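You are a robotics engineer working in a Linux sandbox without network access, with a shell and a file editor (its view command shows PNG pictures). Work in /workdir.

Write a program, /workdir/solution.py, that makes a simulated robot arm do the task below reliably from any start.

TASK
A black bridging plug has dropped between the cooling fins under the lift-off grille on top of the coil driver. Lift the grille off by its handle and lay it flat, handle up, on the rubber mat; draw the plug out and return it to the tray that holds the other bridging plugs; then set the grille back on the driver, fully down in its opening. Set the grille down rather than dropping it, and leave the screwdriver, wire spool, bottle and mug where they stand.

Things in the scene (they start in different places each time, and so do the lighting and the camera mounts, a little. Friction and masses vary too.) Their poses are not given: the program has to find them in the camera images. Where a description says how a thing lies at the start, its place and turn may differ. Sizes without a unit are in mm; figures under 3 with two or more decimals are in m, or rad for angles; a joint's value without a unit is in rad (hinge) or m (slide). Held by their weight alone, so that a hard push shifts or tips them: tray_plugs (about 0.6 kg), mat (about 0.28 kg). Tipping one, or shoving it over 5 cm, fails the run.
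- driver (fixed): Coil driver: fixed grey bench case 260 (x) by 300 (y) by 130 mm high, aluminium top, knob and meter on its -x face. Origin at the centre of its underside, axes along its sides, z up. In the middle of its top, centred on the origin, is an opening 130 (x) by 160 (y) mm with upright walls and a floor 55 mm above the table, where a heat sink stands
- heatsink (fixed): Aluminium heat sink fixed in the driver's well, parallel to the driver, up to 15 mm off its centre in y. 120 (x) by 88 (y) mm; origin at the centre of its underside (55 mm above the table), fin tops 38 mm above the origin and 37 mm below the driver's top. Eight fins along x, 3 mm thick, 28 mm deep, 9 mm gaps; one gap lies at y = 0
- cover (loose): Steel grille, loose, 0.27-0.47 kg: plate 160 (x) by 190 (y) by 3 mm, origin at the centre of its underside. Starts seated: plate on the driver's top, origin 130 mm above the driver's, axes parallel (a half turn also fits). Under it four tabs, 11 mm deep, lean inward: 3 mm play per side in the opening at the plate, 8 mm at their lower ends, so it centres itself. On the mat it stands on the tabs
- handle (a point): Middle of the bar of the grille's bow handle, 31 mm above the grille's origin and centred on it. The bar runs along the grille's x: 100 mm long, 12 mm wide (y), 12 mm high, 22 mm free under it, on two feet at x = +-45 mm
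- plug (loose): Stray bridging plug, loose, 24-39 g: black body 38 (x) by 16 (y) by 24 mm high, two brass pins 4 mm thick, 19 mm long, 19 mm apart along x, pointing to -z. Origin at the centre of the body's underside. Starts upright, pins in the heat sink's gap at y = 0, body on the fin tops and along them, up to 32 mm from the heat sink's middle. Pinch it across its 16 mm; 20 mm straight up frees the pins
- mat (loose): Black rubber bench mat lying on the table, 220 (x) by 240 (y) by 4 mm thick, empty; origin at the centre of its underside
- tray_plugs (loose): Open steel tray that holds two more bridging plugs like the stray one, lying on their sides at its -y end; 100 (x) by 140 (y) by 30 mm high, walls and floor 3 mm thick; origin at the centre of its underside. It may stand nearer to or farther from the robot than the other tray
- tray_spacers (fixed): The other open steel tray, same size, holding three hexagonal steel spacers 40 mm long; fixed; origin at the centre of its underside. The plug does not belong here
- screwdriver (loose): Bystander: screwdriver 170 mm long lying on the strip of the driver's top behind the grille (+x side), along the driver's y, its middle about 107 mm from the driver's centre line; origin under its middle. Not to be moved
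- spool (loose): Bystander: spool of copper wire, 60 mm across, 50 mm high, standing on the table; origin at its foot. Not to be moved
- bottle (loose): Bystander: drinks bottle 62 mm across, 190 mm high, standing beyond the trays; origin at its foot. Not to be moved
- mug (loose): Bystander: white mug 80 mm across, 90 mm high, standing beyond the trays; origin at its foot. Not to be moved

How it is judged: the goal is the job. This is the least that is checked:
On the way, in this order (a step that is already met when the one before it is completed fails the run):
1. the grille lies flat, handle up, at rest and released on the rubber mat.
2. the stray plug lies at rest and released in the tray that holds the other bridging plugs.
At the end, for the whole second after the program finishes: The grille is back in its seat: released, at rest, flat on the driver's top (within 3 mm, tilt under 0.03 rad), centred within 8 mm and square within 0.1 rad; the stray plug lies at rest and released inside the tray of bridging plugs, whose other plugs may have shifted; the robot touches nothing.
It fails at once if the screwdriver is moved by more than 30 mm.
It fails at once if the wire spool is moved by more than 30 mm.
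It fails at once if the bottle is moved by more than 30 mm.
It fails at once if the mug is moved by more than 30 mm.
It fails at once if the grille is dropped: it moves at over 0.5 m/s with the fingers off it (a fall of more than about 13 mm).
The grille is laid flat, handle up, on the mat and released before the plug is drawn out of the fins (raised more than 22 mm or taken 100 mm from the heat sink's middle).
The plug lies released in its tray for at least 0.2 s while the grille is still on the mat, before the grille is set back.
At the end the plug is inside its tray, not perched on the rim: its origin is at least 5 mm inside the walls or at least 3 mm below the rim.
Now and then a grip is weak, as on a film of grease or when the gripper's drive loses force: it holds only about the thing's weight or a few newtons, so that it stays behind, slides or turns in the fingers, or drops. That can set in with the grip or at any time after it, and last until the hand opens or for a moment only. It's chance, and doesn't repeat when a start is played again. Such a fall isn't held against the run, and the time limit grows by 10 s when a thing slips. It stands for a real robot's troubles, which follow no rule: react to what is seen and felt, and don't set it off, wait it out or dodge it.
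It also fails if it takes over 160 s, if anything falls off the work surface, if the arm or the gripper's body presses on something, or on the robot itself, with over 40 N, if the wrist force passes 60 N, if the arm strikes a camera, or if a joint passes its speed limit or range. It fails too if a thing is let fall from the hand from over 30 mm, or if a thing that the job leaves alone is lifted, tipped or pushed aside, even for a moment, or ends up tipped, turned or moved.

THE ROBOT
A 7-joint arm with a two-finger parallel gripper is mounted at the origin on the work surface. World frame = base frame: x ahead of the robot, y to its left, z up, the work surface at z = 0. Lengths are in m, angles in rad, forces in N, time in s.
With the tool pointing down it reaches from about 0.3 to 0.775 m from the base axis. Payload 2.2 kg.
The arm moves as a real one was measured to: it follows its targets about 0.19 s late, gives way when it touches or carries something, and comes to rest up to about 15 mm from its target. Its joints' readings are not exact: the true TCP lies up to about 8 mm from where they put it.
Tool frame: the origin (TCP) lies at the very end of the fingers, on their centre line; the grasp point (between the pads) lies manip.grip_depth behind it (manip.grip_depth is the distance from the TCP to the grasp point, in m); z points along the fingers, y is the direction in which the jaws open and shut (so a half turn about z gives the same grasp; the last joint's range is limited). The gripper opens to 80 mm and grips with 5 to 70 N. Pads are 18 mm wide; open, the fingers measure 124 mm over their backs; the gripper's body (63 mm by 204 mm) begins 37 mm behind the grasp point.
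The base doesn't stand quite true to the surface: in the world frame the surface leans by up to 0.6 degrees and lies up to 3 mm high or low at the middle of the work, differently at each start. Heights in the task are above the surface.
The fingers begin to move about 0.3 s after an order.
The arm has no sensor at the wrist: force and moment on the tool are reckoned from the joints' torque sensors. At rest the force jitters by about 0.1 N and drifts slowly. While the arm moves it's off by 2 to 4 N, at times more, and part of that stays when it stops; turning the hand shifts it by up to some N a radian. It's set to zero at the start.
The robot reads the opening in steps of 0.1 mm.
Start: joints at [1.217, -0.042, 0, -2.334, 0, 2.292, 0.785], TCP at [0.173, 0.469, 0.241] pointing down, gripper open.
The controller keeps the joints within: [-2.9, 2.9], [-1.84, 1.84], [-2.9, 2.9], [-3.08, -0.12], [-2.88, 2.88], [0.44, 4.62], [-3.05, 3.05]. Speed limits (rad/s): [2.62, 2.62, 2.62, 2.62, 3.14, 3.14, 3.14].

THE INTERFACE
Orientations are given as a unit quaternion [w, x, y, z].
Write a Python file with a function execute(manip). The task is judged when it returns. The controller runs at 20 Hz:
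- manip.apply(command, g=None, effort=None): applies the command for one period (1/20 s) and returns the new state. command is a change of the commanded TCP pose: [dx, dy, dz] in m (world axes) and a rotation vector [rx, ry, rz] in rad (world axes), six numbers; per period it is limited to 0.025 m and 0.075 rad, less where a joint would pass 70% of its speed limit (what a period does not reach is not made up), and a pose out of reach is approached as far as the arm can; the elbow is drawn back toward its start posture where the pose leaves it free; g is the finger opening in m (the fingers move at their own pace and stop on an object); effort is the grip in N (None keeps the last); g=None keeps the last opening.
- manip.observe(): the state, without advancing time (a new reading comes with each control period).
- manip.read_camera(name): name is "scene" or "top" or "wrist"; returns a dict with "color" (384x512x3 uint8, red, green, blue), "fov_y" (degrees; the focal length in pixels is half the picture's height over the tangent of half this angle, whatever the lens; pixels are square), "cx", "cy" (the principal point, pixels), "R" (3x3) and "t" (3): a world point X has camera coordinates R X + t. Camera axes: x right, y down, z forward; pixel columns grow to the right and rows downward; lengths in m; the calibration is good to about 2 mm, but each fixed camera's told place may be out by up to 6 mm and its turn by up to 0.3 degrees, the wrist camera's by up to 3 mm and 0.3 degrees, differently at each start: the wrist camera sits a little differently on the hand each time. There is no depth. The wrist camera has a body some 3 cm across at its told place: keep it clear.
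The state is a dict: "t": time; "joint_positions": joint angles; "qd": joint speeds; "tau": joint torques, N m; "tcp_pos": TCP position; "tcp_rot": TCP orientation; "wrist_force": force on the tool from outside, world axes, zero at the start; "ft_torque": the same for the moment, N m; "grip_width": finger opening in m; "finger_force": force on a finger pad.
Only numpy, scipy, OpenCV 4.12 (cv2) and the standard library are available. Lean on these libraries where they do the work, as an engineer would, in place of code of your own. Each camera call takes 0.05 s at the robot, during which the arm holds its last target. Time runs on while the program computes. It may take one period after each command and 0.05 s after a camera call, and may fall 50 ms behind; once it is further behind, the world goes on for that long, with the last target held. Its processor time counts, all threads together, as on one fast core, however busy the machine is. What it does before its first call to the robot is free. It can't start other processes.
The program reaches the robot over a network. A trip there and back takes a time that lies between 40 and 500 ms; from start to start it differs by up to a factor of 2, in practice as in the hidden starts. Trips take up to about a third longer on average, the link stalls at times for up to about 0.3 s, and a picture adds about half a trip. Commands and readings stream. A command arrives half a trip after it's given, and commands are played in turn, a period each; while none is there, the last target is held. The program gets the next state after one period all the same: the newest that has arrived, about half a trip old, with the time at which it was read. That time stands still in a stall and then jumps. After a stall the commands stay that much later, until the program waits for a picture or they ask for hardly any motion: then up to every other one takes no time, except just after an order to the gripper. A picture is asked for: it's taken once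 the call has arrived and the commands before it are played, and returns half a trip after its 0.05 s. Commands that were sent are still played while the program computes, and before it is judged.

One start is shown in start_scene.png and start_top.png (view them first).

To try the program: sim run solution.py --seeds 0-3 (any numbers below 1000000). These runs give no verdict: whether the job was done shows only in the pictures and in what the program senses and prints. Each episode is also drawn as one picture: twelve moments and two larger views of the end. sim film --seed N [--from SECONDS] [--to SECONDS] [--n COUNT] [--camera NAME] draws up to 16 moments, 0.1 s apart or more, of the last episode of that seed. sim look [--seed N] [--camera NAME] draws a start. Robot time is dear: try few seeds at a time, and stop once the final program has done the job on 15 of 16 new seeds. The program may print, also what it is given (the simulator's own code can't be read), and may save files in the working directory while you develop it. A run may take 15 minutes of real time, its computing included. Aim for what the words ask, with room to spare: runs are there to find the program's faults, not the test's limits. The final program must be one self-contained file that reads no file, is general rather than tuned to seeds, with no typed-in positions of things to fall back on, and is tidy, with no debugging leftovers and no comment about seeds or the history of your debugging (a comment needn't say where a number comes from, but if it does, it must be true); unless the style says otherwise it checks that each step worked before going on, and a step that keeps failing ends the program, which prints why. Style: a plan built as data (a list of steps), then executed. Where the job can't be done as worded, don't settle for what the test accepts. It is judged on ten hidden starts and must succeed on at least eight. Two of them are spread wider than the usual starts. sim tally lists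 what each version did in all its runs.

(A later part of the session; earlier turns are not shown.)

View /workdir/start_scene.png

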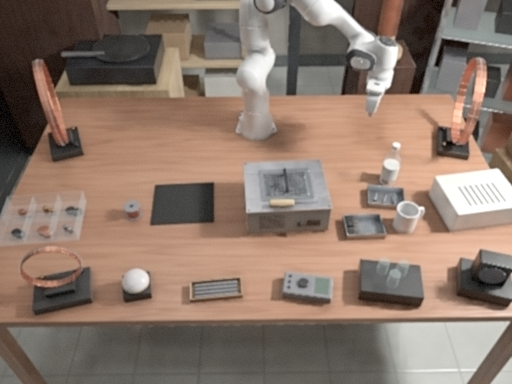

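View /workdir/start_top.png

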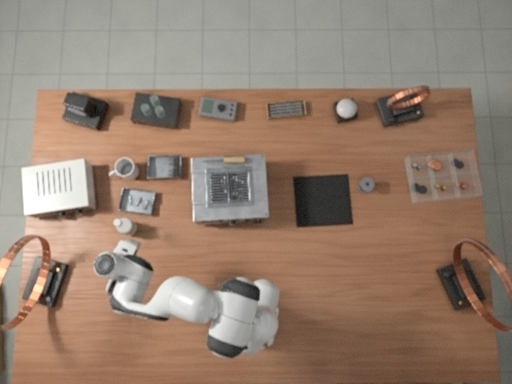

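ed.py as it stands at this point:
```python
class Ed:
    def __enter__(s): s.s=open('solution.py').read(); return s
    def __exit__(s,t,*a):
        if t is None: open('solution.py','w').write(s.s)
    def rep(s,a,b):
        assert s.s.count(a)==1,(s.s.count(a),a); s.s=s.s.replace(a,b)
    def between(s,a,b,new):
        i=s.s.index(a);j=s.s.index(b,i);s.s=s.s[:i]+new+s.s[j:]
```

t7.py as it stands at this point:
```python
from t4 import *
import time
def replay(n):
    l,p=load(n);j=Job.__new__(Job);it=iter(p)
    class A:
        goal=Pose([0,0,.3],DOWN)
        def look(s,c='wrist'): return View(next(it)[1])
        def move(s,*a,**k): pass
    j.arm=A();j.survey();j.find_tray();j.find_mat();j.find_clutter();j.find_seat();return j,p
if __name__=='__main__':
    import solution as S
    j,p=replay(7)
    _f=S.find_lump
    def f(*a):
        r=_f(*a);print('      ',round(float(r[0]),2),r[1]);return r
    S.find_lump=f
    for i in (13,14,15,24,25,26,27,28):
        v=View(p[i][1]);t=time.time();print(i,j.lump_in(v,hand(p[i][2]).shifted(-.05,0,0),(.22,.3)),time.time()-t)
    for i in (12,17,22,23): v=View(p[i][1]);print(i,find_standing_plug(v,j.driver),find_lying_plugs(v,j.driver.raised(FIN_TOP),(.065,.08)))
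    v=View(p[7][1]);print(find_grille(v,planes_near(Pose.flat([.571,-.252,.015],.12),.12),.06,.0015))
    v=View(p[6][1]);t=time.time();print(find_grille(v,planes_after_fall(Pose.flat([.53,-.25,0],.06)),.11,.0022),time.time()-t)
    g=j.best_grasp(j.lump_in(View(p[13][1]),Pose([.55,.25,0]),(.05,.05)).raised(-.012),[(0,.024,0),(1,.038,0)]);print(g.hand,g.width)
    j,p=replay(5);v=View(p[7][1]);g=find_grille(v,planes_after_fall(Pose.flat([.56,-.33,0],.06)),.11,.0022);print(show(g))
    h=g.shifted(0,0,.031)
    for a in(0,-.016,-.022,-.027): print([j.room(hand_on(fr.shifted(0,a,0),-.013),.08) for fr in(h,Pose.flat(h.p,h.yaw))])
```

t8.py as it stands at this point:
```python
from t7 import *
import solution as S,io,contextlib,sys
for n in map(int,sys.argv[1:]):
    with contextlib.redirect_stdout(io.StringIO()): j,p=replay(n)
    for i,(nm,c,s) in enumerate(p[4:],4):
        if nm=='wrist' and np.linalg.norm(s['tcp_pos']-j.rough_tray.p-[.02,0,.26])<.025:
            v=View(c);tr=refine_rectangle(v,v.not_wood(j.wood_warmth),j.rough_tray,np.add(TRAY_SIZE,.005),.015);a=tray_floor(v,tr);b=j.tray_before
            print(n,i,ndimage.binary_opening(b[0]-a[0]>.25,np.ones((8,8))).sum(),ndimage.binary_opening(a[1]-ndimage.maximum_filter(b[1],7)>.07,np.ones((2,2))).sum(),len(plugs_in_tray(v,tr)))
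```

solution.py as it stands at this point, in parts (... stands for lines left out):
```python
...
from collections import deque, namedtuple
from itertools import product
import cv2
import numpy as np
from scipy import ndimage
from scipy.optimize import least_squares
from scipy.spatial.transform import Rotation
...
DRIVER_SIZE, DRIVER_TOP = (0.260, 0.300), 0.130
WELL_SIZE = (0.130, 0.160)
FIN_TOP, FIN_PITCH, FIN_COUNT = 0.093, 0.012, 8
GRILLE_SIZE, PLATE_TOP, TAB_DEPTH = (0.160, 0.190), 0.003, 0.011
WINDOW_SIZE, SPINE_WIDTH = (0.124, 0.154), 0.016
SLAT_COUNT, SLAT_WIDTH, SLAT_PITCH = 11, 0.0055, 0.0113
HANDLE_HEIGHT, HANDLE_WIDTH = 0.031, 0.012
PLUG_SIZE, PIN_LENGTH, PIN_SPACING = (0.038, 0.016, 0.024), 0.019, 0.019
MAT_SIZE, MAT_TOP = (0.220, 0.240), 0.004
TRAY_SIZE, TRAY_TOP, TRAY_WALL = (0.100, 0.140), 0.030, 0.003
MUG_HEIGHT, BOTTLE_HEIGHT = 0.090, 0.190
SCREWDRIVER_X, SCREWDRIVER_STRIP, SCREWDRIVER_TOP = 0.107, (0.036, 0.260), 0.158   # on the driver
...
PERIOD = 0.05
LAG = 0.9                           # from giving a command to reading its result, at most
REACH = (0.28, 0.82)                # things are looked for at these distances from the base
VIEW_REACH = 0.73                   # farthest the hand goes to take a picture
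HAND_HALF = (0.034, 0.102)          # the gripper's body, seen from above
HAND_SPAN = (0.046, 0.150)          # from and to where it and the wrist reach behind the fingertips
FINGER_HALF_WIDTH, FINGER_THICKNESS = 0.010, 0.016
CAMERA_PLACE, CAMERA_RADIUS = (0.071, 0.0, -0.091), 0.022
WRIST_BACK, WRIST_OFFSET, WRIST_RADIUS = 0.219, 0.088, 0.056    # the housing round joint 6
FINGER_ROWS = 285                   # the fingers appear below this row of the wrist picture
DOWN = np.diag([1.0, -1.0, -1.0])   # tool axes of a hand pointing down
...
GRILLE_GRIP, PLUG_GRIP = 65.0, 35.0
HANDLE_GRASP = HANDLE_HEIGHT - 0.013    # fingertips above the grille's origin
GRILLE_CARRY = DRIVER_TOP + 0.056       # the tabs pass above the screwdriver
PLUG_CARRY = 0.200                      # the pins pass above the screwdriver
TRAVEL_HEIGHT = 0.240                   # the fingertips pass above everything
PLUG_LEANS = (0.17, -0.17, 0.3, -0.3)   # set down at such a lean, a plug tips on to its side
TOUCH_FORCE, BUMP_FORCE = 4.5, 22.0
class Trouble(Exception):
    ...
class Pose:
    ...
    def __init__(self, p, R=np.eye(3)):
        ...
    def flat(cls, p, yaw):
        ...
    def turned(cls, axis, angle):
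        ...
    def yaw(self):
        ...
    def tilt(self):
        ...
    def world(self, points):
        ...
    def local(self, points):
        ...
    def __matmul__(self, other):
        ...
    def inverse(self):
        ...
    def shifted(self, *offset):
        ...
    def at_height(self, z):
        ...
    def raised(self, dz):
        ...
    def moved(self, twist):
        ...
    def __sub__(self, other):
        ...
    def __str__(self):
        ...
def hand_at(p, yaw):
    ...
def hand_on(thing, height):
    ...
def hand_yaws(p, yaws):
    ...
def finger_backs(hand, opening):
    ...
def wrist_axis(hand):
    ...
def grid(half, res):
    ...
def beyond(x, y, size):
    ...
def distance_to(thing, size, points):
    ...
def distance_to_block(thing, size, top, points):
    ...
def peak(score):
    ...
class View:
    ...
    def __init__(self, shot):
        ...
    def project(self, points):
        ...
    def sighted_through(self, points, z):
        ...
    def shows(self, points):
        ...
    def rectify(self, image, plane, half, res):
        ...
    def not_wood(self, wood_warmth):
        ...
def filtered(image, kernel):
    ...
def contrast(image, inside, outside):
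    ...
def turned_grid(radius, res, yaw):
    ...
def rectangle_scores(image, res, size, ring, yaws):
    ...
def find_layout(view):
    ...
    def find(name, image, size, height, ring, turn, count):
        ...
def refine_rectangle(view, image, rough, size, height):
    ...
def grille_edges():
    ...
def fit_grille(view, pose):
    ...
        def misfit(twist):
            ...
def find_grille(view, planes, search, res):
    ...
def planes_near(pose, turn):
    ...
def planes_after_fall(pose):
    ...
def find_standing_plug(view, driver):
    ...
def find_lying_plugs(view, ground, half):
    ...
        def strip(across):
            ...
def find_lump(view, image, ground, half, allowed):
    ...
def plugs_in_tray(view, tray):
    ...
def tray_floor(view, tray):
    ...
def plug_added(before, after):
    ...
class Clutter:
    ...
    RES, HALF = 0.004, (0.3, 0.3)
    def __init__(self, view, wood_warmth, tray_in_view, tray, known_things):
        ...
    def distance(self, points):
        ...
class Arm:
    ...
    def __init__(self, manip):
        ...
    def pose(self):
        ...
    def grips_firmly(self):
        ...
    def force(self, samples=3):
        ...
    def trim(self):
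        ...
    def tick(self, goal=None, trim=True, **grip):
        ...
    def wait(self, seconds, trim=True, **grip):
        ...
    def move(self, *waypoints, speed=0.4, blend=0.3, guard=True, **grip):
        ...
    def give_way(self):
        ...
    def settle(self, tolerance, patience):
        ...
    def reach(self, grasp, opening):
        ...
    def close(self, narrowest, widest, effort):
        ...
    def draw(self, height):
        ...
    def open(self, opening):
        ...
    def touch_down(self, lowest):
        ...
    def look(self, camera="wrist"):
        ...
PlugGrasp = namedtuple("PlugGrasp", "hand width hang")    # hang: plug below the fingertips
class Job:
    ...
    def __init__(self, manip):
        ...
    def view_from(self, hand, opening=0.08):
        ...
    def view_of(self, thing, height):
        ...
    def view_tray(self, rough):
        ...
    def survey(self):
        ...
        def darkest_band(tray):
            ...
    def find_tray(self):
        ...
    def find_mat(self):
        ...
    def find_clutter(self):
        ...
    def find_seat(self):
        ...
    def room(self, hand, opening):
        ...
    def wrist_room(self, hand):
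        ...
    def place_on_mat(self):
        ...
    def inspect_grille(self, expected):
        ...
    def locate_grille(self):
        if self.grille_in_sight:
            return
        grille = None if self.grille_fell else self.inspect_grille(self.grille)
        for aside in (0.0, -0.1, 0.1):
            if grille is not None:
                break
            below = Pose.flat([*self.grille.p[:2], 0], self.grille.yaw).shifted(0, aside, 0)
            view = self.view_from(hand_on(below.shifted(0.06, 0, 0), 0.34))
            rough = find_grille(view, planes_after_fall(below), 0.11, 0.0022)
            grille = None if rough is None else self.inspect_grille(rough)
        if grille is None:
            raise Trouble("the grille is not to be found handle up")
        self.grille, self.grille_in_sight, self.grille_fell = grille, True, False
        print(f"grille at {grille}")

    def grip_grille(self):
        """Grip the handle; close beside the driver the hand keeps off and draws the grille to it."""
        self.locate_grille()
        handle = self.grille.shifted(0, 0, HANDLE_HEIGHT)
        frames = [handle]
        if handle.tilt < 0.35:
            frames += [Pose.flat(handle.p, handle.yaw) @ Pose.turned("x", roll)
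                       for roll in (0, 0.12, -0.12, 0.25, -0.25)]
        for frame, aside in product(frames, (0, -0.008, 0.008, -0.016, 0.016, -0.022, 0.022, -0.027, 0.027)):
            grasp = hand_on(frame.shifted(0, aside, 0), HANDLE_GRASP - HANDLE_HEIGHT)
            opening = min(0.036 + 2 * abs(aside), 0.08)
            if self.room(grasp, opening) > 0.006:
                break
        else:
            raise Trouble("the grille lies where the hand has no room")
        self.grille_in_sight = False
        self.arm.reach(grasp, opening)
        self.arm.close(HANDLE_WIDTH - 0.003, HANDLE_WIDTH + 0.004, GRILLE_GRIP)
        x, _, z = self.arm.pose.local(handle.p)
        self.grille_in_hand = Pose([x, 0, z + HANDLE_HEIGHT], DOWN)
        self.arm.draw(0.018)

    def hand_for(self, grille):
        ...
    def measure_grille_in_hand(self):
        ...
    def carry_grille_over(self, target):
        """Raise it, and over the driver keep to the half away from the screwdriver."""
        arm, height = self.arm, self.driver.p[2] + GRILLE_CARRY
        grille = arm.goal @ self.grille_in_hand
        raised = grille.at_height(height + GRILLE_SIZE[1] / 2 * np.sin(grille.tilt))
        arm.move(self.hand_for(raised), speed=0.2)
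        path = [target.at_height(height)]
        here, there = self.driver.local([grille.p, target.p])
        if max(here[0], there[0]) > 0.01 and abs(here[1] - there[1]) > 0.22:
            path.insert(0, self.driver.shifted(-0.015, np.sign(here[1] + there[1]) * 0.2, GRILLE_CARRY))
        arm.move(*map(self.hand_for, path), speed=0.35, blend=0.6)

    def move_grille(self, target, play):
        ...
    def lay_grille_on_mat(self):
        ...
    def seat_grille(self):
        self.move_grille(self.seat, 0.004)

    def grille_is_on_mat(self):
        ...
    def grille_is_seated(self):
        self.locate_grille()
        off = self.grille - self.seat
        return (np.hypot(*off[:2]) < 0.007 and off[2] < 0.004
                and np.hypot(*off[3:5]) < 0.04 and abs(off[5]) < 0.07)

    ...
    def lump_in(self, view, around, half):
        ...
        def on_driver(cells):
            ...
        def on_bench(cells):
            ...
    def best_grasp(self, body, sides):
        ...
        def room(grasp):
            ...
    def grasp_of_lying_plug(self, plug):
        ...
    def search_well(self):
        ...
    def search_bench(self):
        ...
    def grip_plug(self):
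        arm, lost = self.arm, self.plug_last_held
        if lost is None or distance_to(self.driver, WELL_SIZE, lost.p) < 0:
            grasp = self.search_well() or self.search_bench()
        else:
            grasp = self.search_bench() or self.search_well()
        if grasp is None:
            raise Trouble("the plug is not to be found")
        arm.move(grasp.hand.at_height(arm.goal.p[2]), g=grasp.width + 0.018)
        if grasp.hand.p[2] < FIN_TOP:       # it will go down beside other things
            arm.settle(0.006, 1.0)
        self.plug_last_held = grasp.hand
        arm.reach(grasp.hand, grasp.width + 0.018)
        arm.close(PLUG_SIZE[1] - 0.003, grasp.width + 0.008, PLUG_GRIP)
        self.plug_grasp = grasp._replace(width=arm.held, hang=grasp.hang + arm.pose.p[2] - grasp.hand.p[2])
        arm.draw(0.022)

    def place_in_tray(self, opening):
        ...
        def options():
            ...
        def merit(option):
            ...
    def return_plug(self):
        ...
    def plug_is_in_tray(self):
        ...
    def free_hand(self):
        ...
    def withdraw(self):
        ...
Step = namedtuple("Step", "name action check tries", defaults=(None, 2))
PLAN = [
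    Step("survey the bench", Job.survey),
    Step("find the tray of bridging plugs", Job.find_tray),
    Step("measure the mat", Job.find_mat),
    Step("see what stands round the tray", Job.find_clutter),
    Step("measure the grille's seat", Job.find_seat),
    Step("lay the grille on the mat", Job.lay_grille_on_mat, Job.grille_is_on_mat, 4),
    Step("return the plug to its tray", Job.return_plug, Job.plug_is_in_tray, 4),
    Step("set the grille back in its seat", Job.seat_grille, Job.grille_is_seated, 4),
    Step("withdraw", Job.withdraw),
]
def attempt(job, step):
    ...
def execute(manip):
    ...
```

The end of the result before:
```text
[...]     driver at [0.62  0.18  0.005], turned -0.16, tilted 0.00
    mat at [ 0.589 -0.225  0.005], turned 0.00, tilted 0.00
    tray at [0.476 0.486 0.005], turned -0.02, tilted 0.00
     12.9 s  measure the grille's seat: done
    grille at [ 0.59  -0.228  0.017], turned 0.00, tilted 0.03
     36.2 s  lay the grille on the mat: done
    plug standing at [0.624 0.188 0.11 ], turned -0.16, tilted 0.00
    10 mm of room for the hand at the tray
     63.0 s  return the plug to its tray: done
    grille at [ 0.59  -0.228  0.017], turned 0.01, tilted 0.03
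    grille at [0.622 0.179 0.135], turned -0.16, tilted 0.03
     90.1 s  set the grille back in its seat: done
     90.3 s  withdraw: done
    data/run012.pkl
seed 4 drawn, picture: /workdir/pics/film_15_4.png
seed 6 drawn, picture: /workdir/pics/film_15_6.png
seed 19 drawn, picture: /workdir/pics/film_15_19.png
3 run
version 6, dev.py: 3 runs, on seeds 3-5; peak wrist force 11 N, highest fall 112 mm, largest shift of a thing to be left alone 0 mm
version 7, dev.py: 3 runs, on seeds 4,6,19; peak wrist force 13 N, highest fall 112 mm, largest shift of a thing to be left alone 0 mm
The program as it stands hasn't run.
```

```bash
cd /workdir; python3 - <<'E'
from ed import Ed
with Ed() as e:
    e.between("        frames = [handle]\n","        for frame, aside","        frames = [handle, Pose.flat(handle.p, handle.yaw)] if handle.tilt < 0.25 else [handle]\n")
E
sim film --seed 19 --from 53 --to 61 --n 6 --camera scene; sed -n 340,700p solution.py; awk 'length>115' solution.py
```

View /workdir/pics/film_15_6.png

```text
picture: /workdir/pics/part_2_19.png
    matches = []
    for plane in planes:
        flat = view.rectify(view.steel, plane.shifted(0, 0, PLATE_TOP), half, res)
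        score = cv2.matchTemplate(flat, template, cv2.TM_CCOEFF_NORMED)
        row, column = best = peak(score)
        matches.append((score[best], plane.shifted((column - score.shape[1] // 2) * res,
                                                   (row - score.shape[0] // 2) * res, 0)))
    matches.sort(key=lambda match: -match[0])
    for score, rough in matches[:6]:
        pose, share = fit_grille(view, rough)
        if score > 0.4 and share > 0.6:
            return pose
    return None


def planes_near(pose, turn):
    """Places for a grille that lies about as expected."""
    return [pose @ Pose.flat([0, 0, dz], yaw)
            for dz, yaw in product((-0.008, 0, 0.008, 0.016), np.arange(-turn, turn + 0.01, 0.04))]


def planes_after_fall(pose):
    """Places for a grille that fell from this pose: level or leaning, high or low."""
    leans = [(0, 0), (0, 0.3), (0, -0.3), (-0.3, 0), (0.3, 0), (0.6, 0), (0.85, 0), (-0.6, 0), (-0.85, 0)]
    heights = np.arange(TAB_DEPTH, DRIVER_TOP + 0.03, 0.017)
    return [Pose([*pose.p[:2], z], pose.R @ Rotation.from_euler("XYZ", [*lean, yaw]).as_matrix())
            for lean, z, yaw in product(leans, heights, np.arange(-0.42, 0.43, 0.07))]


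def find_standing_plug(view, driver):
    """The middle of the body of a plug that stands in the fins, or None."""
    res, half = 0.0005, (WELL_SIZE[0] / 2, WELL_SIZE[1] / 2)
    fin_plane = driver.raised(FIN_TOP)
    flat = view.rectify(view.light, fin_plane, half, res)
    x, y = grid(half, res)
    x, y = x[0], y[:, 0]

    # The fins' tops are a comb of bright lines.
    profile = flat[:, abs(x) < 0.04].mean(axis=1)
    ridges = ndimage.gaussian_filter1d(profile, 2) - ndimage.uniform_filter1d(profile, round(FIN_PITCH / res))
    comb = (np.arange(FIN_COUNT) - (FIN_COUNT - 1) / 2) * FIN_PITCH
    fins_y = comb + max(y[abs(y) < 0.021], key=lambda middle: np.interp(comb + middle, y, ridges).sum())
    fins, gaps = (np.array([flat[abs(y - line) < 0.0012].mean(axis=0) for line in lines])
                  for lines in (fins_y, fins_y[:-1] + FIN_PITCH / 2))

    # Over the length of its outline the plug darkens two fins and blots out the gap between them.
    beside = (fins[1:] + fins[:-1]) / 2
    dip = (np.median(fins, axis=0) - beside) + (gaps - beside)
    dip -= np.median(dip, axis=1, keepdims=True)
    unlikely = 0.25 * (np.arange(FIN_COUNT - 1) != FIN_COUNT // 2 - 1)   # it starts in the middle gap
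    eye = fin_plane.local(view.eye)
    spread = eye[2] / (eye[2] - PLUG_SIZE[2])
    best_score, best_place = 0.45, None
    for middle in x[abs(x) < 0.044]:
        ends = middle + np.array([-0.5, 0.5]) * PLUG_SIZE[0]
        ends = np.r_[ends, eye[0] + (ends - eye[0]) * spread]
        out = np.maximum(ends.min() - x, x - ends.max())
        score = (dip[:, out < 0].mean(axis=1) + dip[:, (out < 0) & (out > -0.005)].mean(axis=1)) / 2 \
            - dip[:, (out > 0) & (out < 0.005)].mean(axis=1) - unlikely
        gap = np.argmax(score)
        if score[gap] > best_score:
            best_score, best_place = score[gap], (middle, fins_y[gap] + FIN_PITCH / 2)
    return None if best_place is None else fin_plane.shifted(*best_place, PLUG_SIZE[2] / 2)


def find_lying_plugs(view, ground, half):
    """Plugs on their sides on this plane, best first: the body's middle, x toward the pins."""
    res, plane = 0.0015, ground.raised(PLUG_SIZE[1] / 2)
    light, warmth, brass = (view.rectify(image, plane, half, res)
                            for image in (view.light, view.warmth, view.brass))
    yellow = np.dstack([warmth / 0.04, brass / 0.025])      # against steel, and against wood
    yaws = np.arange(-np.pi, np.pi, 0.13)
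    to_pins = (PLUG_SIZE[2] + PIN_LENGTH) / 2 + 0.001
    scores = []
    for yaw in yaws:
        # Each cell stands for the point between the two pins.
        u, v = turned_grid(0.015, res, yaw)

        def strip(across):
            return (abs(u) < PIN_LENGTH / 2 - 0.003) & (abs(v - across) < 0.002)

        pins = np.min([contrast(yellow, strip(pin), strip(pin + flank)) for pin, flank
                       in product((-PIN_SPACING / 2, PIN_SPACING / 2), (-0.007, 0.007))], axis=0)
        on_pins = strip(-PIN_SPACING / 2) | strip(PIN_SPACING / 2)
        warm = filtered(warmth, on_pins / on_pins.sum()) > 0.08
        u, v = turned_grid(0.045, res, yaw)
        out = beyond(u + to_pins, v, (PLUG_SIZE[2], PLUG_SIZE[0]))
        body = contrast(light, (out > 0.002) & (out < 0.008), out < -0.001)
        scores.append(warm * np.clip(pins.max(axis=2), 0, 3) * np.clip(0.4 + 3 * body, 0, 3))
    score, yaw = np.max(scores, axis=0), yaws[np.argmax(scores, axis=0)]
    x, y = grid(half, res)
    plugs = []
    while score.max() > 0.8:
        best = peak(score)
        plugs.append((plane @ Pose.flat([x[best], y[best], 0], yaw[best])).shifted(-to_pins, 0, 0))
        score[np.hypot(x - x[best], y - y[best]) < 0.025] = 0
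    return plugs


def find_lump(view, image, ground, half, allowed):
    """The patch of a plug's size that is brightest in the image, as (score, pose), x along it."""
    res, plane = 0.002, ground.raised(PLUG_SIZE[2] / 2)
    x, y = grid(half, res)
    cells = plane.world(np.dstack([x, y, 0 * x]))
    usable = allowed(cells) & view.shows(cells)
    flat = view.rectify(image, plane, half, res) * usable
    score, yaw = rectangle_scores(flat, res, (PLUG_SIZE[0], 0.020), 0.008, np.arange(-1.55, 1.6, 0.1))
    best = peak(score)
    return score[best], Pose.flat(cells[best], yaw[best])


def plugs_in_tray(view, tray):
    return [plug for plug in find_lying_plugs(view, tray.raised(TRAY_WALL), (0.07, 0.09))
            if distance_to(tray, TRAY_SIZE, plug.p) < -0.005]


def tray_floor(view, tray):
    """Lightness and warmth inside the tray in 1 mm cells, for comparing before with after."""
    half = [s / 2 - 2 * TRAY_WALL for s in TRAY_SIZE]
    maps = [view.rectify(image, tray.raised(TRAY_TOP / 2), half, 0.001) for image in (view.light, view.warmth)]
    return [flat - np.median(flat) for flat in maps]


def plug_added(before, after):
    """Whether a tray's floor shows a plug's black body or its brass pins where there were none."""
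    body = ndimage.binary_opening(before[0] - after[0] > 0.25, np.ones((8, 8)))
    pins = ndimage.binary_opening(after[1] - ndimage.maximum_filter(before[1], 7) > 0.07, np.ones((2, 2)))
    return body.sum() > 250 or pins.sum() > 50


class Clutter:
    """Distance from the things at least as tall as the mug that stand round the tray."""
    RES, HALF = 0.004, (0.3, 0.3)

    def __init__(self, view, wood_warmth, tray_in_view, tray, known_things):
        # An upright thing covers its own footprint in the planes of both its foot and its top.
        neutral, bench = view.not_wood(wood_warmth), Pose(tray_in_view.p)
        tall = np.minimum(*[view.rectify(neutral, bench.raised(z), self.HALF, self.RES)
                            for z in (0.005, MUG_HEIGHT - 0.005)]) > 0.4
        x, y = grid(self.HALF, self.RES)
        cells = bench.world(np.dstack([x, y, 0 * x]))
        for thing, size in known_things:
            tall &= distance_to(thing, size, cells) > 0.008
        tall = ndimage.binary_opening(tall, iterations=2)
        self.map = ndimage.distance_transform_edt(~tall, self.RES) if tall.any() else np.ones(tall.shape)
        self.corner = tray.p[:2] - self.HALF

    def distance(self, points):
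        cells = (points[..., :2] - self.corner) / self.RES
        return ndimage.map_coordinates(self.map, [cells[..., 1], cells[..., 0]], order=1, cval=1.0)


# ---------------------------------------------------------------- moving

class Arm:
    """Moves the hand along smooth paths and trims away the error that friction and load leave."""

    def __init__(self, manip):
        self.manip = manip
        self.state = manip.observe()
        self.goal = self.pose
        self.bias = np.zeros(6)         # the commanded pose less the goal
        self.steps = deque([np.zeros(6)], maxlen=round(LAG / PERIOD))
        self.trims = deque([np.zeros(6)], maxlen=round(LAG / PERIOD))
        self.forces = deque([np.zeros(3)], maxlen=12)
        self.held = None                # width of the thing in the fingers
        self.last_held = self.pose      # where the hand was when it last felt a thing
        self.effort = 0.0

    @property
    def pose(self):
        return Pose(self.state["tcp_pos"],
                    Rotation.from_quat(self.state["tcp_rot"], scalar_first=True).as_matrix())

    @property
    def grips_firmly(self):
        return self.state["finger_force"] > 0.75 * self.effort

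    def force(self, samples=3):
        return np.mean(list(self.forces)[-samples:], axis=0)

    def trim(self):
        """A correction for the part of the error that is not just commands on their way."""
        pending = sum(self.steps)
        length = np.linalg.norm(pending[:3])
        if length > 0.045 or np.linalg.norm(pending[3:]) > 0.03:
            return np.zeros(6)
        error = (self.goal - self.pose) - sum(self.trims)
        if length > 0.0005:
            error[:3] -= pending[:3] * (pending[:3] @ error[:3]) / length ** 2
        error[3:] -= pending[3:]
        trim = np.clip(error, -0.02, 0.02) * [0.2, 0.2, 0.2, 0.1, 0.1, 0.1]
        limit = np.repeat([0.025, 0.06], 3)
        return np.clip(self.bias + trim, -limit, limit) - self.bias

    def tick(self, goal=None, trim=True, **grip):
        """One control period toward the next goal."""
        goal = self.goal if goal is None else goal
        step = goal - self.goal
        self.goal = goal
        self.steps.append(step)
        correction = self.trim() if trim else np.zeros(6)
        self.trims.append(correction)
        if np.linalg.norm(step[:3]) > 0.008:    # friction starts afresh after a fast move
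            correction = correction - 0.05 * self.bias
        self.bias += correction
        self.state = self.manip.apply(step + correction, **grip)
        self.forces.append(np.array(self.state["wrist_force"]))
        if self.held and self.state["finger_force"] > 1 and self.state["grip_width"] > 0.8 * self.held:
            self.last_held = self.pose
        if self.held and self.state["grip_width"] < 0.4 * self.held:
            self.held = None
            raise Trouble("it slipped out of the fingers")

    def wait(self, seconds, trim=True, **grip):
        for _ in range(round(seconds / PERIOD)):
            self.tick(trim=trim, **grip)

    def move(self, *waypoints, speed=0.4, blend=0.3, guard=True, **grip):
        """Go through the waypoints in straight legs, each begun as the one before fades out."""
        start, before, begin, legs = self.goal, np.zeros(6), 0.0, []
        for waypoint in waypoints:
            leg = (waypoint - start) - before
            length, turn = np.linalg.norm(leg[:3]), np.linalg.norm(leg[3:])
            seconds = max(0.2, 1.5 * length / speed, np.sqrt(6 * length), 1.3 * turn, np.sqrt(2 * turn))
            if legs:
                begin -= blend * min(seconds, legs[-1][1])
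            legs.append((begin, seconds, leg))
            before, begin = before + leg, begin + seconds
        for t in np.arange(1, np.ceil(begin / PERIOD) + 1) * PERIOD:
            done = [(np.clip((t - t0) / seconds, 0, 1), leg) for t0, seconds, leg in legs]
            self.tick(start.moved(sum(u * u * (3 - 2 * u) * leg for u, leg in done)), **grip)
            if guard and np.linalg.norm(self.force()) > BUMP_FORCE:
                self.give_way()
                raise Trouble("the hand ran into something")

    def give_way(self):
        """Take the load off by bringing the goal back to where the hand is."""
        self.move(self.pose.moved(np.r_[0.005 * self.force() / BUMP_FORCE, 0, 0, 0]), guard=False)

    def settle(self, tolerance, patience):
        """Wait until the hand rests this close to its goal, but only for so long."""
        for _ in range(round((LAG + patience) / PERIOD)):
            self.tick()
            error = self.goal - self.pose
            if (np.linalg.norm(error[:3]) < tolerance and np.linalg.norm(error[3:]) < 0.025
                    and np.linalg.norm(sum(self.steps)[:3]) < 0.01):
                return

    def reach(self, grasp, opening):
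        """Bring the open fingers round a thing, the last stretch slowly along the tool's axis."""
        self.move(grasp.shifted(0, 0, -0.035), speed=0.2, g=opening)
        self.settle(0.004, 1.5)
        self.move(grasp, speed=0.04)
        self.settle(0.0025, 1.0)
        if np.linalg.norm((self.goal - self.pose)[:3]) > 0.008:
            raise Trouble("the fingers did not get down round it")

    def close(self, narrowest, widest, effort):
        """Close the fingers and make sure that they hold something of the right width."""
        self.effort = effort
        self.wait(0.5, trim=False, g=0.0, effort=effort)
        for _ in range(round(2 * LAG / PERIOD)):
            self.tick(trim=False)
            if self.grips_firmly:
                break
        self.wait(0.15, trim=False)
        width = self.state["grip_width"]
        if not narrowest < width < widest:
            raise Trouble(f"the fingers closed to {1000 * width:.1f} mm")
        if not self.grips_firmly:
            raise Trouble("the grip is weak")
        self.held, self.last_held = width, self.pose

    def draw(self, height):
        """Ease the held thing up out of where it sits; put it back if the grip is felt to fail."""
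        start = self.goal
        for dz in np.arange(0, height, 0.022 * PERIOD):
            self.tick(start.raised(dz))
            if not self.grips_firmly:
                self.move(start, speed=0.05)
                self.wait(0.3, trim=False)
                self.held = None
                raise Trouble("the grip went weak")

    def open(self, opening):
        self.held = None
        self.wait(0.5, trim=False, g=opening)
        for _ in range(round(2 * LAG / PERIOD)):
            if self.state["grip_width"] > opening - 0.008:
                break
            self.tick(trim=False)

    def touch_down(self, lowest):
        """Sink until the held thing is felt to stand, then stop pressing; where that was."""
        pressing = self.force(12)[2] + TOUCH_FORCE
        while True:
            while self.force()[2] < pressing:
                if self.goal.p[2] < lowest - 0.035:
                    raise Trouble("nothing is under it where it should stand")
                self.tick(self.goal.raised(-0.013 * PERIOD))
            self.wait(0.3, trim=False)
            if self.force(5)[2] > pressing:     # the reading is noisy while the arm moves
                break
            self.tick(self.goal.raised(-0.001))
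        contact = self.pose
        for z in np.linspace(self.goal.p[2], contact.p[2] - 0.003, 6)[1:]:
            self.tick(self.goal.at_height(z), trim=False)
        return contact

    def look(self, camera="wrist"):
        self.wait(0.35)
        shot = self.manip.read_camera(camera)
        self.state = self.manip.observe()
        return View(shot)


# ---------------------------------------------------------------- the job

PlugGrasp = namedtuple("PlugGrasp", "hand width hang")    # hang: plug below the fingertips


class Job:
    """What is known about the bench, and the actions and checks that the plan is made of."""

    def __init__(self, manip):
        self.arm = Arm(manip)
        self.driver = self.seat = self.mat = self.tray = self.other_tray = None
        self.rough_trays, self.rough_tray = [], None    # as the top camera has them
        self.wood_warmth = self.clutter = None
        self.tray_free_end = self.tray_before = None
        self.grille = None              # where the grille was last known to be
        self.grille_in_sight = False    # it has just been measured from where the hand is
        self.grille_fell = False
        self.grille_in_hand = None
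        self.plug_grasp = None          # set while the plug is in the hand
        self.plug_last_held = None

    # -- looking round

    def view_from(self, hand, opening=0.08):
        """Take the empty hand over everything to this pose and take a picture."""
        p = hand.p.copy()
        p[:2] *= min(1.0, VIEW_REACH / np.hypot(*p[:2]))
        hand, now = Pose(p, hand.R), self.arm.goal
        path = [hand]
        if np.hypot(*(hand - now)[:2]) > 0.06 or abs((hand - now)[5]) > 0.4:
            path = [pose.at_height(TRAVEL_HEIGHT) for pose in (now, hand)
                    if pose.p[2] < TRAVEL_HEIGHT - 0.01] + path
        self.grille_in_sight = False
        self.arm.move(*path, g=opening)
        return self.arm.look()

    def view_of(self, thing, height):
        return self.view_from(hand_at(thing.p + [0.02, 0, height], 0.0))

    def view_tray(self, rough):
        view = self.view_of(rough, 0.26)
        outline = np.add(TRAY_SIZE, 0.005)      # its walls show at a slant
        return view, refine_rectangle(view, view.not_wood(self.wood_warmth), rough, outline, TRAY_TOP / 2)

        best = max(grasps, key=lambda grasp: min(room(grasp), 0.01) - 0.2 * grasp.width - 0.0003 * abs(grasp.hand.yaw))
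```

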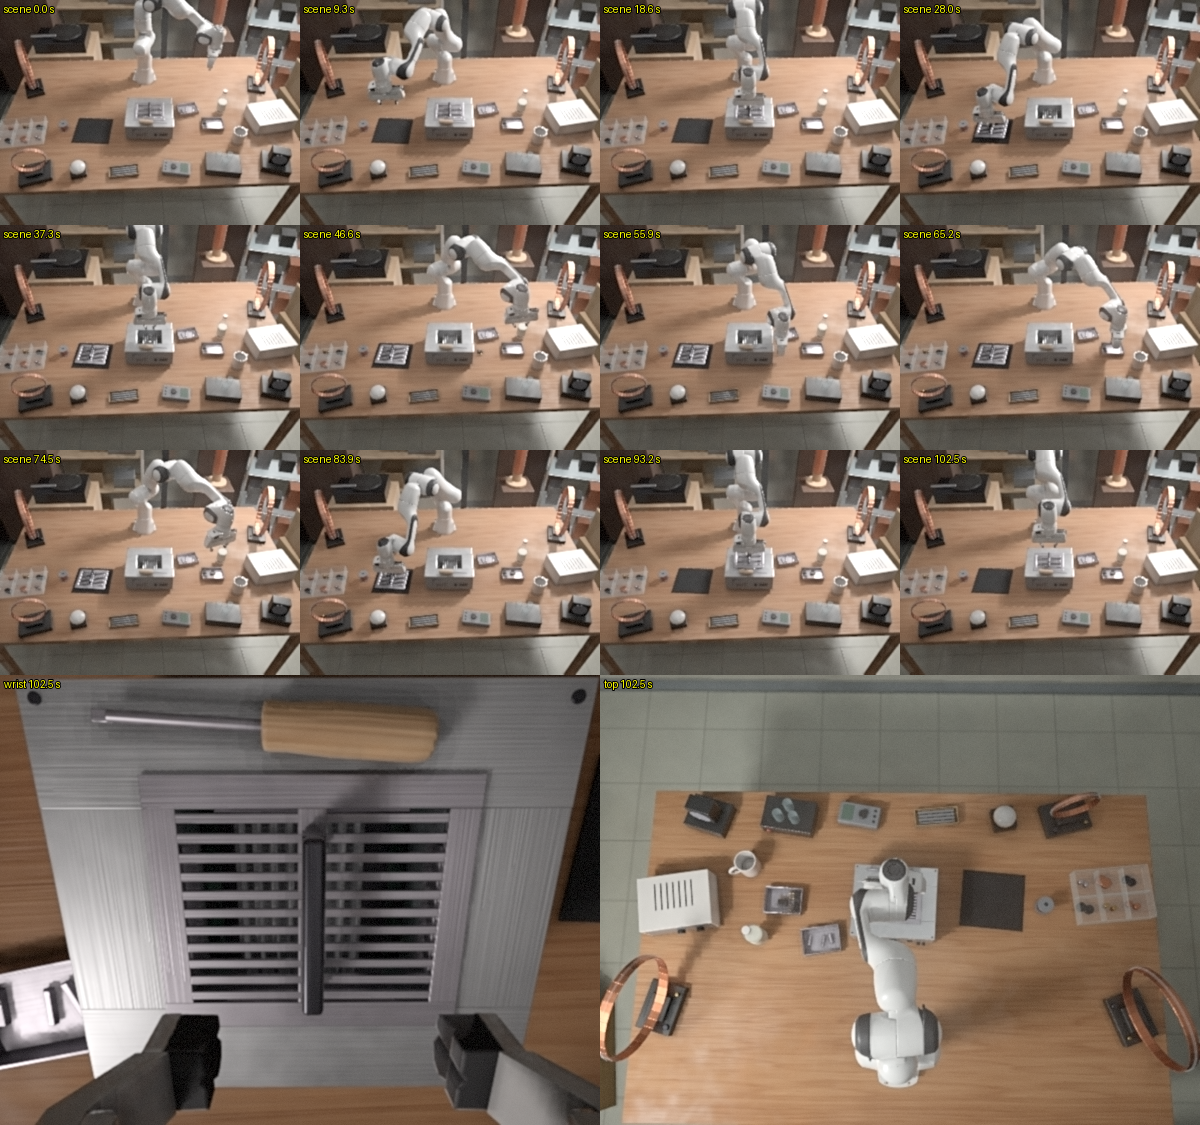

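```bash
cd /workdir; cat > t9.py <<'E'
from t7 import *
import io,contextlib,sys
for n in map(int,sys.argv[1:]):
    with contextlib.redirect_stdout(io.StringIO()): j,p=replay(n)
    l,_=load(n);v=View(p[4][1]);w=v.rectify(v.warmth,j.driver.shifted(.105,0,.143),(.025,.13),.0005)>.12
    x,y=grid((.025,.13),.0005);ok=v.shows(j.driver.shifted(.105,0,.143).world(np.dstack([x,y,0*x])));near=.105+x[w&ok].min() if (w&ok).any() else np.nan
    out=[]
    for half in (0,1):
        X=[(j.driver.local(a[3]['tcp_pos']),a[3]['t']) for a in l if a[3]['finger_force']>40 and a[3]['grip_width']<.013 and (a[3]['t']>55)==half]
        X=np.array([q for q,t in X if abs(q[1])<.2 and q[2]<.148+.030 and q[2]>.14])
        out.append(X[:,0].max().round(4) if len(X) else None)
    Z=[j.driver.local(a[3]['tcp_pos']) for a in l if a[3]['finger_force']>40 and a[3]['grip_width']<.013];Z=np.array([q for q in Z if .02<abs(q[1])<.2])
    print(n,'screwdriver gap',round(near-.08,4),'max x lift/lower',out,'carry: min lift',(Z[:,2].min()-.148).round(4),'max x',Z[:,0].max().round(4))
E
python3 t9.py 2 3 4 6 7 10 12 13
```

```text
2 screwdriver gap 0.0095 max x lift/lower [np.float64(0.0069), np.float64(0.0043)] carry: min lift 0.0442 max x 0.0081
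3 screwdriver gap 0.016 max x lift/lower [np.float64(0.0035), np.float64(0.004)] carry: min lift 0.0444 max x 0.0149
4 screwdriver gap 0.0115 max x lift/lower [np.float64(0.0028), np.float64(0.0058)] carry: min lift 0.0409 max x -0.0036
6 screwdriver gap 0.0145 max x lift/lower [np.float64(0.0054), np.float64(0.0042)] carry: min lift 0.0072 max x 0.0274
7 screwdriver gap 0.0125 max x lift/lower [np.float64(0.0058), None] carry: min lift 0.0429 max x -0.0066
10 screwdriver gap 0.0105 max x lift/lower [np.float64(0.0052), np.float64(0.0049)] carry: min lift 0.009 max x 0.0001
12 screwdriver gap 0.0095 max x lift/lower [np.float64(0.0072), np.float64(0.0059)] carry: min lift 0.0404 max x 0.0081
13 screwdriver gap 0.0085 max x lift/lower [np.float64(0.0022), np.float64(0.0016)] carry: min lift 0.0459 max x 0.01
```

```bash
cd /workdir; python3 - <<'E'
from ed import Ed
with Ed() as e:
    e.rep("""        arm.move(self.hand_for(raised), speed=0.2)
""","""        if distance_to(self.driver, DRIVER_SIZE, grille.p) < 0:
            raised.p -= 0.014 * self.driver.R[:, 0]
        arm.move(self.hand_for(raised), speed=0.15)
""")
    e.rep("""        self.move_grille(self.seat, 0.004)
""","""        \"\"\"Aim a little to the side away from the screwdriver; the tabs centre it.\"\"\"
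        self.move_grille(self.seat.shifted(-0.0015, 0, 0), 0.004)
""")
    e.rep("""        best = max(grasps, key=lambda grasp: min(room(grasp), 0.01) - 0.2 * grasp.width - 0.0003 * abs(grasp.hand.yaw))
""","""        def merit(grasp):
            return min(room(grasp), 0.01) - 0.2 * grasp.width - 0.0003 * abs(grasp.hand.yaw)

        best = max(grasps, key=merit)
""")
    e.rep("""        if grasp.hand.p[2] < FIN_TOP:       # it will go down beside other things""","""        if grasp.hand.p[2] < TRAY_TOP:      # it will go down beside other things""")
    e.rep("""        off = self.grille - self.seat
""","""        off = self.grille - self.seat
        print(f"grille {1000 * np.hypot(*off[:2]):.1f} mm off its seat's middle, {1000 * off[2]:.1f} mm above it")
""")
    e.rep("""        print(f"grille at {grille}")
""","""        print(f"grille seen at {grille}")
""")
E
python3 -c "import solution"; sim run solution.py --seeds 100-103; sim tally | tail -2
```

```text
seed 100: ran (109.99 s, 1.72 s of it while the program computed)
  peaks (forces smoothed over 0.04 s; joint_speed as a share of its limit): {'wrist_N': 9.69, 'joint_speed': 0.34}
  printed:
      0.9 s  survey the bench: done
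      4.0 s  find the tray of bridging plugs: done
      8.3 s  measure the mat: done
      9.4 s  see what stands round the tray: done
    driver at [0.58  0.103 0.002], turned -0.16, tilted 0.00
    mat at [ 0.549 -0.361  0.002], turned 0.00, tilted 0.00
    tray at [0.551 0.405 0.002], turned 0.08, tilted 0.00
     12.3 s  measure the grille's seat: done
    grille seen at [0.58  0.101 0.132], turned -0.17, tilted 0.02
     23.0 s  lay the grille on the mat: the grip went weak
    grille seen at [ 0.551 -0.363  0.017], turned -0.00, tilted 0.02
     43.6 s  lay the grille on the mat: done
    plug standing at [0.607 0.102 0.107], turned -0.16, tilted 0.00
     55.0 s  return the plug to its tray: the grip is weak
    plug standing at [0.607 0.101 0.107], turned -0.16, tilted 0.00
    43 mm of room for the hand at the tray
     80.1 s  return the plug to its tray: done
    grille seen at [ 0.551 -0.363  0.018], turned -0.00, tilted 0.02
    grille seen at [0.582 0.102 0.132], turned -0.16, tilted 0.02
    grille 2.4 mm off its seat's middle, 0.0 mm above it
    108.0 s  set the grille back in its seat: done
    108.2 s  withdraw: done
seed 101: ran (102.32 s, 1.63 s of it while the program computed)
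  peaks (forces smoothed over 0.04 s; joint_speed as a share of its limit): {'wrist_N': 14.46, 'joint_speed': 0.32}
  printed:
      0.9 s  survey the bench: done
      4.3 s  find the tray of bridging plugs: done
      8.7 s  measure the mat: done
     10.0 s  see what stands round the tray: done
    driver at [ 0.647 -0.016  0.004], turned 0.06, tilted 0.00
    mat at [ 0.586 -0.354  0.004], turned -0.01, tilted 0.00
    tray at [0.351 0.338 0.004], turned 0.01, tilted 0.00
     12.7 s  measure the grille's seat: done
    grille seen at [ 0.589 -0.357  0.019], turned -0.01, tilted 0.03
     35.2 s  lay the grille on the mat: done
    plug standing at [ 0.639 -0.003  0.109], turned 0.06, tilted 0.00
     46.8 s  return the plug to its tray: the grip went weak
    plug standing at [ 0.64  -0.002  0.109], turned 0.06, tilted 0.00
    78 mm of room for the hand at the tray
     74.5 s  return the plug to its tray: done
    grille seen at [ 0.589 -0.357  0.019], turned -0.01, tilted 0.03
    grille seen at [ 0.649 -0.018  0.134], turned 0.05, tilted 0.03
    grille 3.2 mm off its seat's middle, 0.3 mm above it
    100.3 s  set the grille back in its seat: done
    100.5 s  withdraw: done
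seed 102: ran (90.29 s, 1.27 s of it while the program computed)
  peaks (forces smoothed over 0.04 s; joint_speed as a share of its limit): {'wrist_N': 11.95, 'joint_speed': 0.24}
  printed:
      0.9 s  survey the bench: done
      4.2 s  find the tray of bridging plugs: done
      8.6 s  measure the mat: done
      9.9 s  see what stands round the tray: done
    driver at [ 0.632  0.036 -0.001], turned -0.06, tilted 0.00
    mat at [ 0.566 -0.31  -0.001], turned -0.10, tilted 0.00
    tray at [ 0.508  0.385 -0.001], turned -0.02, tilted 0.00
     12.6 s  measure the grille's seat: done
    grille seen at [ 0.568 -0.314  0.011], turned -0.10, tilted 0.02
     35.6 s  lay the grille on the mat: done
    plug standing at [0.637 0.035 0.104], turned -0.06, tilted 0.00
    37 mm of room for the hand at the tray
     61.1 s  return the plug to its tray: done
    grille seen at [ 0.568 -0.314  0.011], turned -0.10, tilted 0.02
    grille seen at [0.635 0.034 0.129], turned -0.07, tilted 0.02
    grille 3.3 mm off its seat's middle, 0.1 mm above it
     88.1 s  set the grille back in its seat: done
     88.4 s  withdraw: done
seed 103: ran (97.97 s, 1.38 s of it while the program computed)
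  peaks (forces smoothed over 0.04 s; joint_speed as a share of its limit): {'wrist_N': 10.61, 'joint_speed': 0.29}
  printed:
      0.8 s  survey the bench: done
      4.1 s  find the tray of bridging plugs: done
      8.7 s  measure the mat: done
      9.7 s  see what stands round the tray: done
    driver at [ 0.632 -0.084  0.002], turned 0.17, tilted 0.00
    mat at [ 0.471 -0.412  0.002], turned -0.10, tilted 0.00
    tray at [0.367 0.378 0.002], turned -0.02, tilted 0.00
     12.3 s  measure the grille's seat: done
    grille seen at [ 0.471 -0.415  0.014], turned -0.10, tilted 0.02
     34.1 s  lay the grille on the mat: done
    plug standing at [ 0.645 -0.093  0.107], turned 0.17, tilted 0.00
    38 mm of room for the hand at the tray
     59.8 s  return the plug to its tray: done
    grille seen at [ 0.471 -0.415  0.015], turned -0.10, tilted 0.02
    grille seen at [ 0.471 -0.417  0.014], turned -0.10, tilted 0.02
    grille 370.5 mm off its seat's middle, -117.3 mm above it
     74.9 s  set the grille back in its seat: the grip is weak
    grille seen at [ 0.634 -0.086  0.131], turned 0.15, tilted 0.03
    grille 2.9 mm off its seat's middle, -0.2 mm above it
     96.0 s  set the grille back in its seat: done
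     96.2 s  withdraw: done
seed 100 drawn, picture: /workdir/pics/film_19_100.png
seed 101 drawn, picture: /workdir/pics/film_19_101.png
seed 102 drawn, picture: /workdir/pics/film_19_102.png
seed 103 drawn, picture: /workdir/pics/film_19_103.png
4 run
version 7, dev.py: 3 runs, on seeds 4,6,19; peak wrist force 13 N, highest fall 112 mm, largest shift of a thing to be left alone 0 mm
version 8, solution.py as it stands: 4 runs, on seeds 100-103; peak wrist force 14 N, highest fall 4 mm, largest shift of a thing to be left alone 2 mm
```

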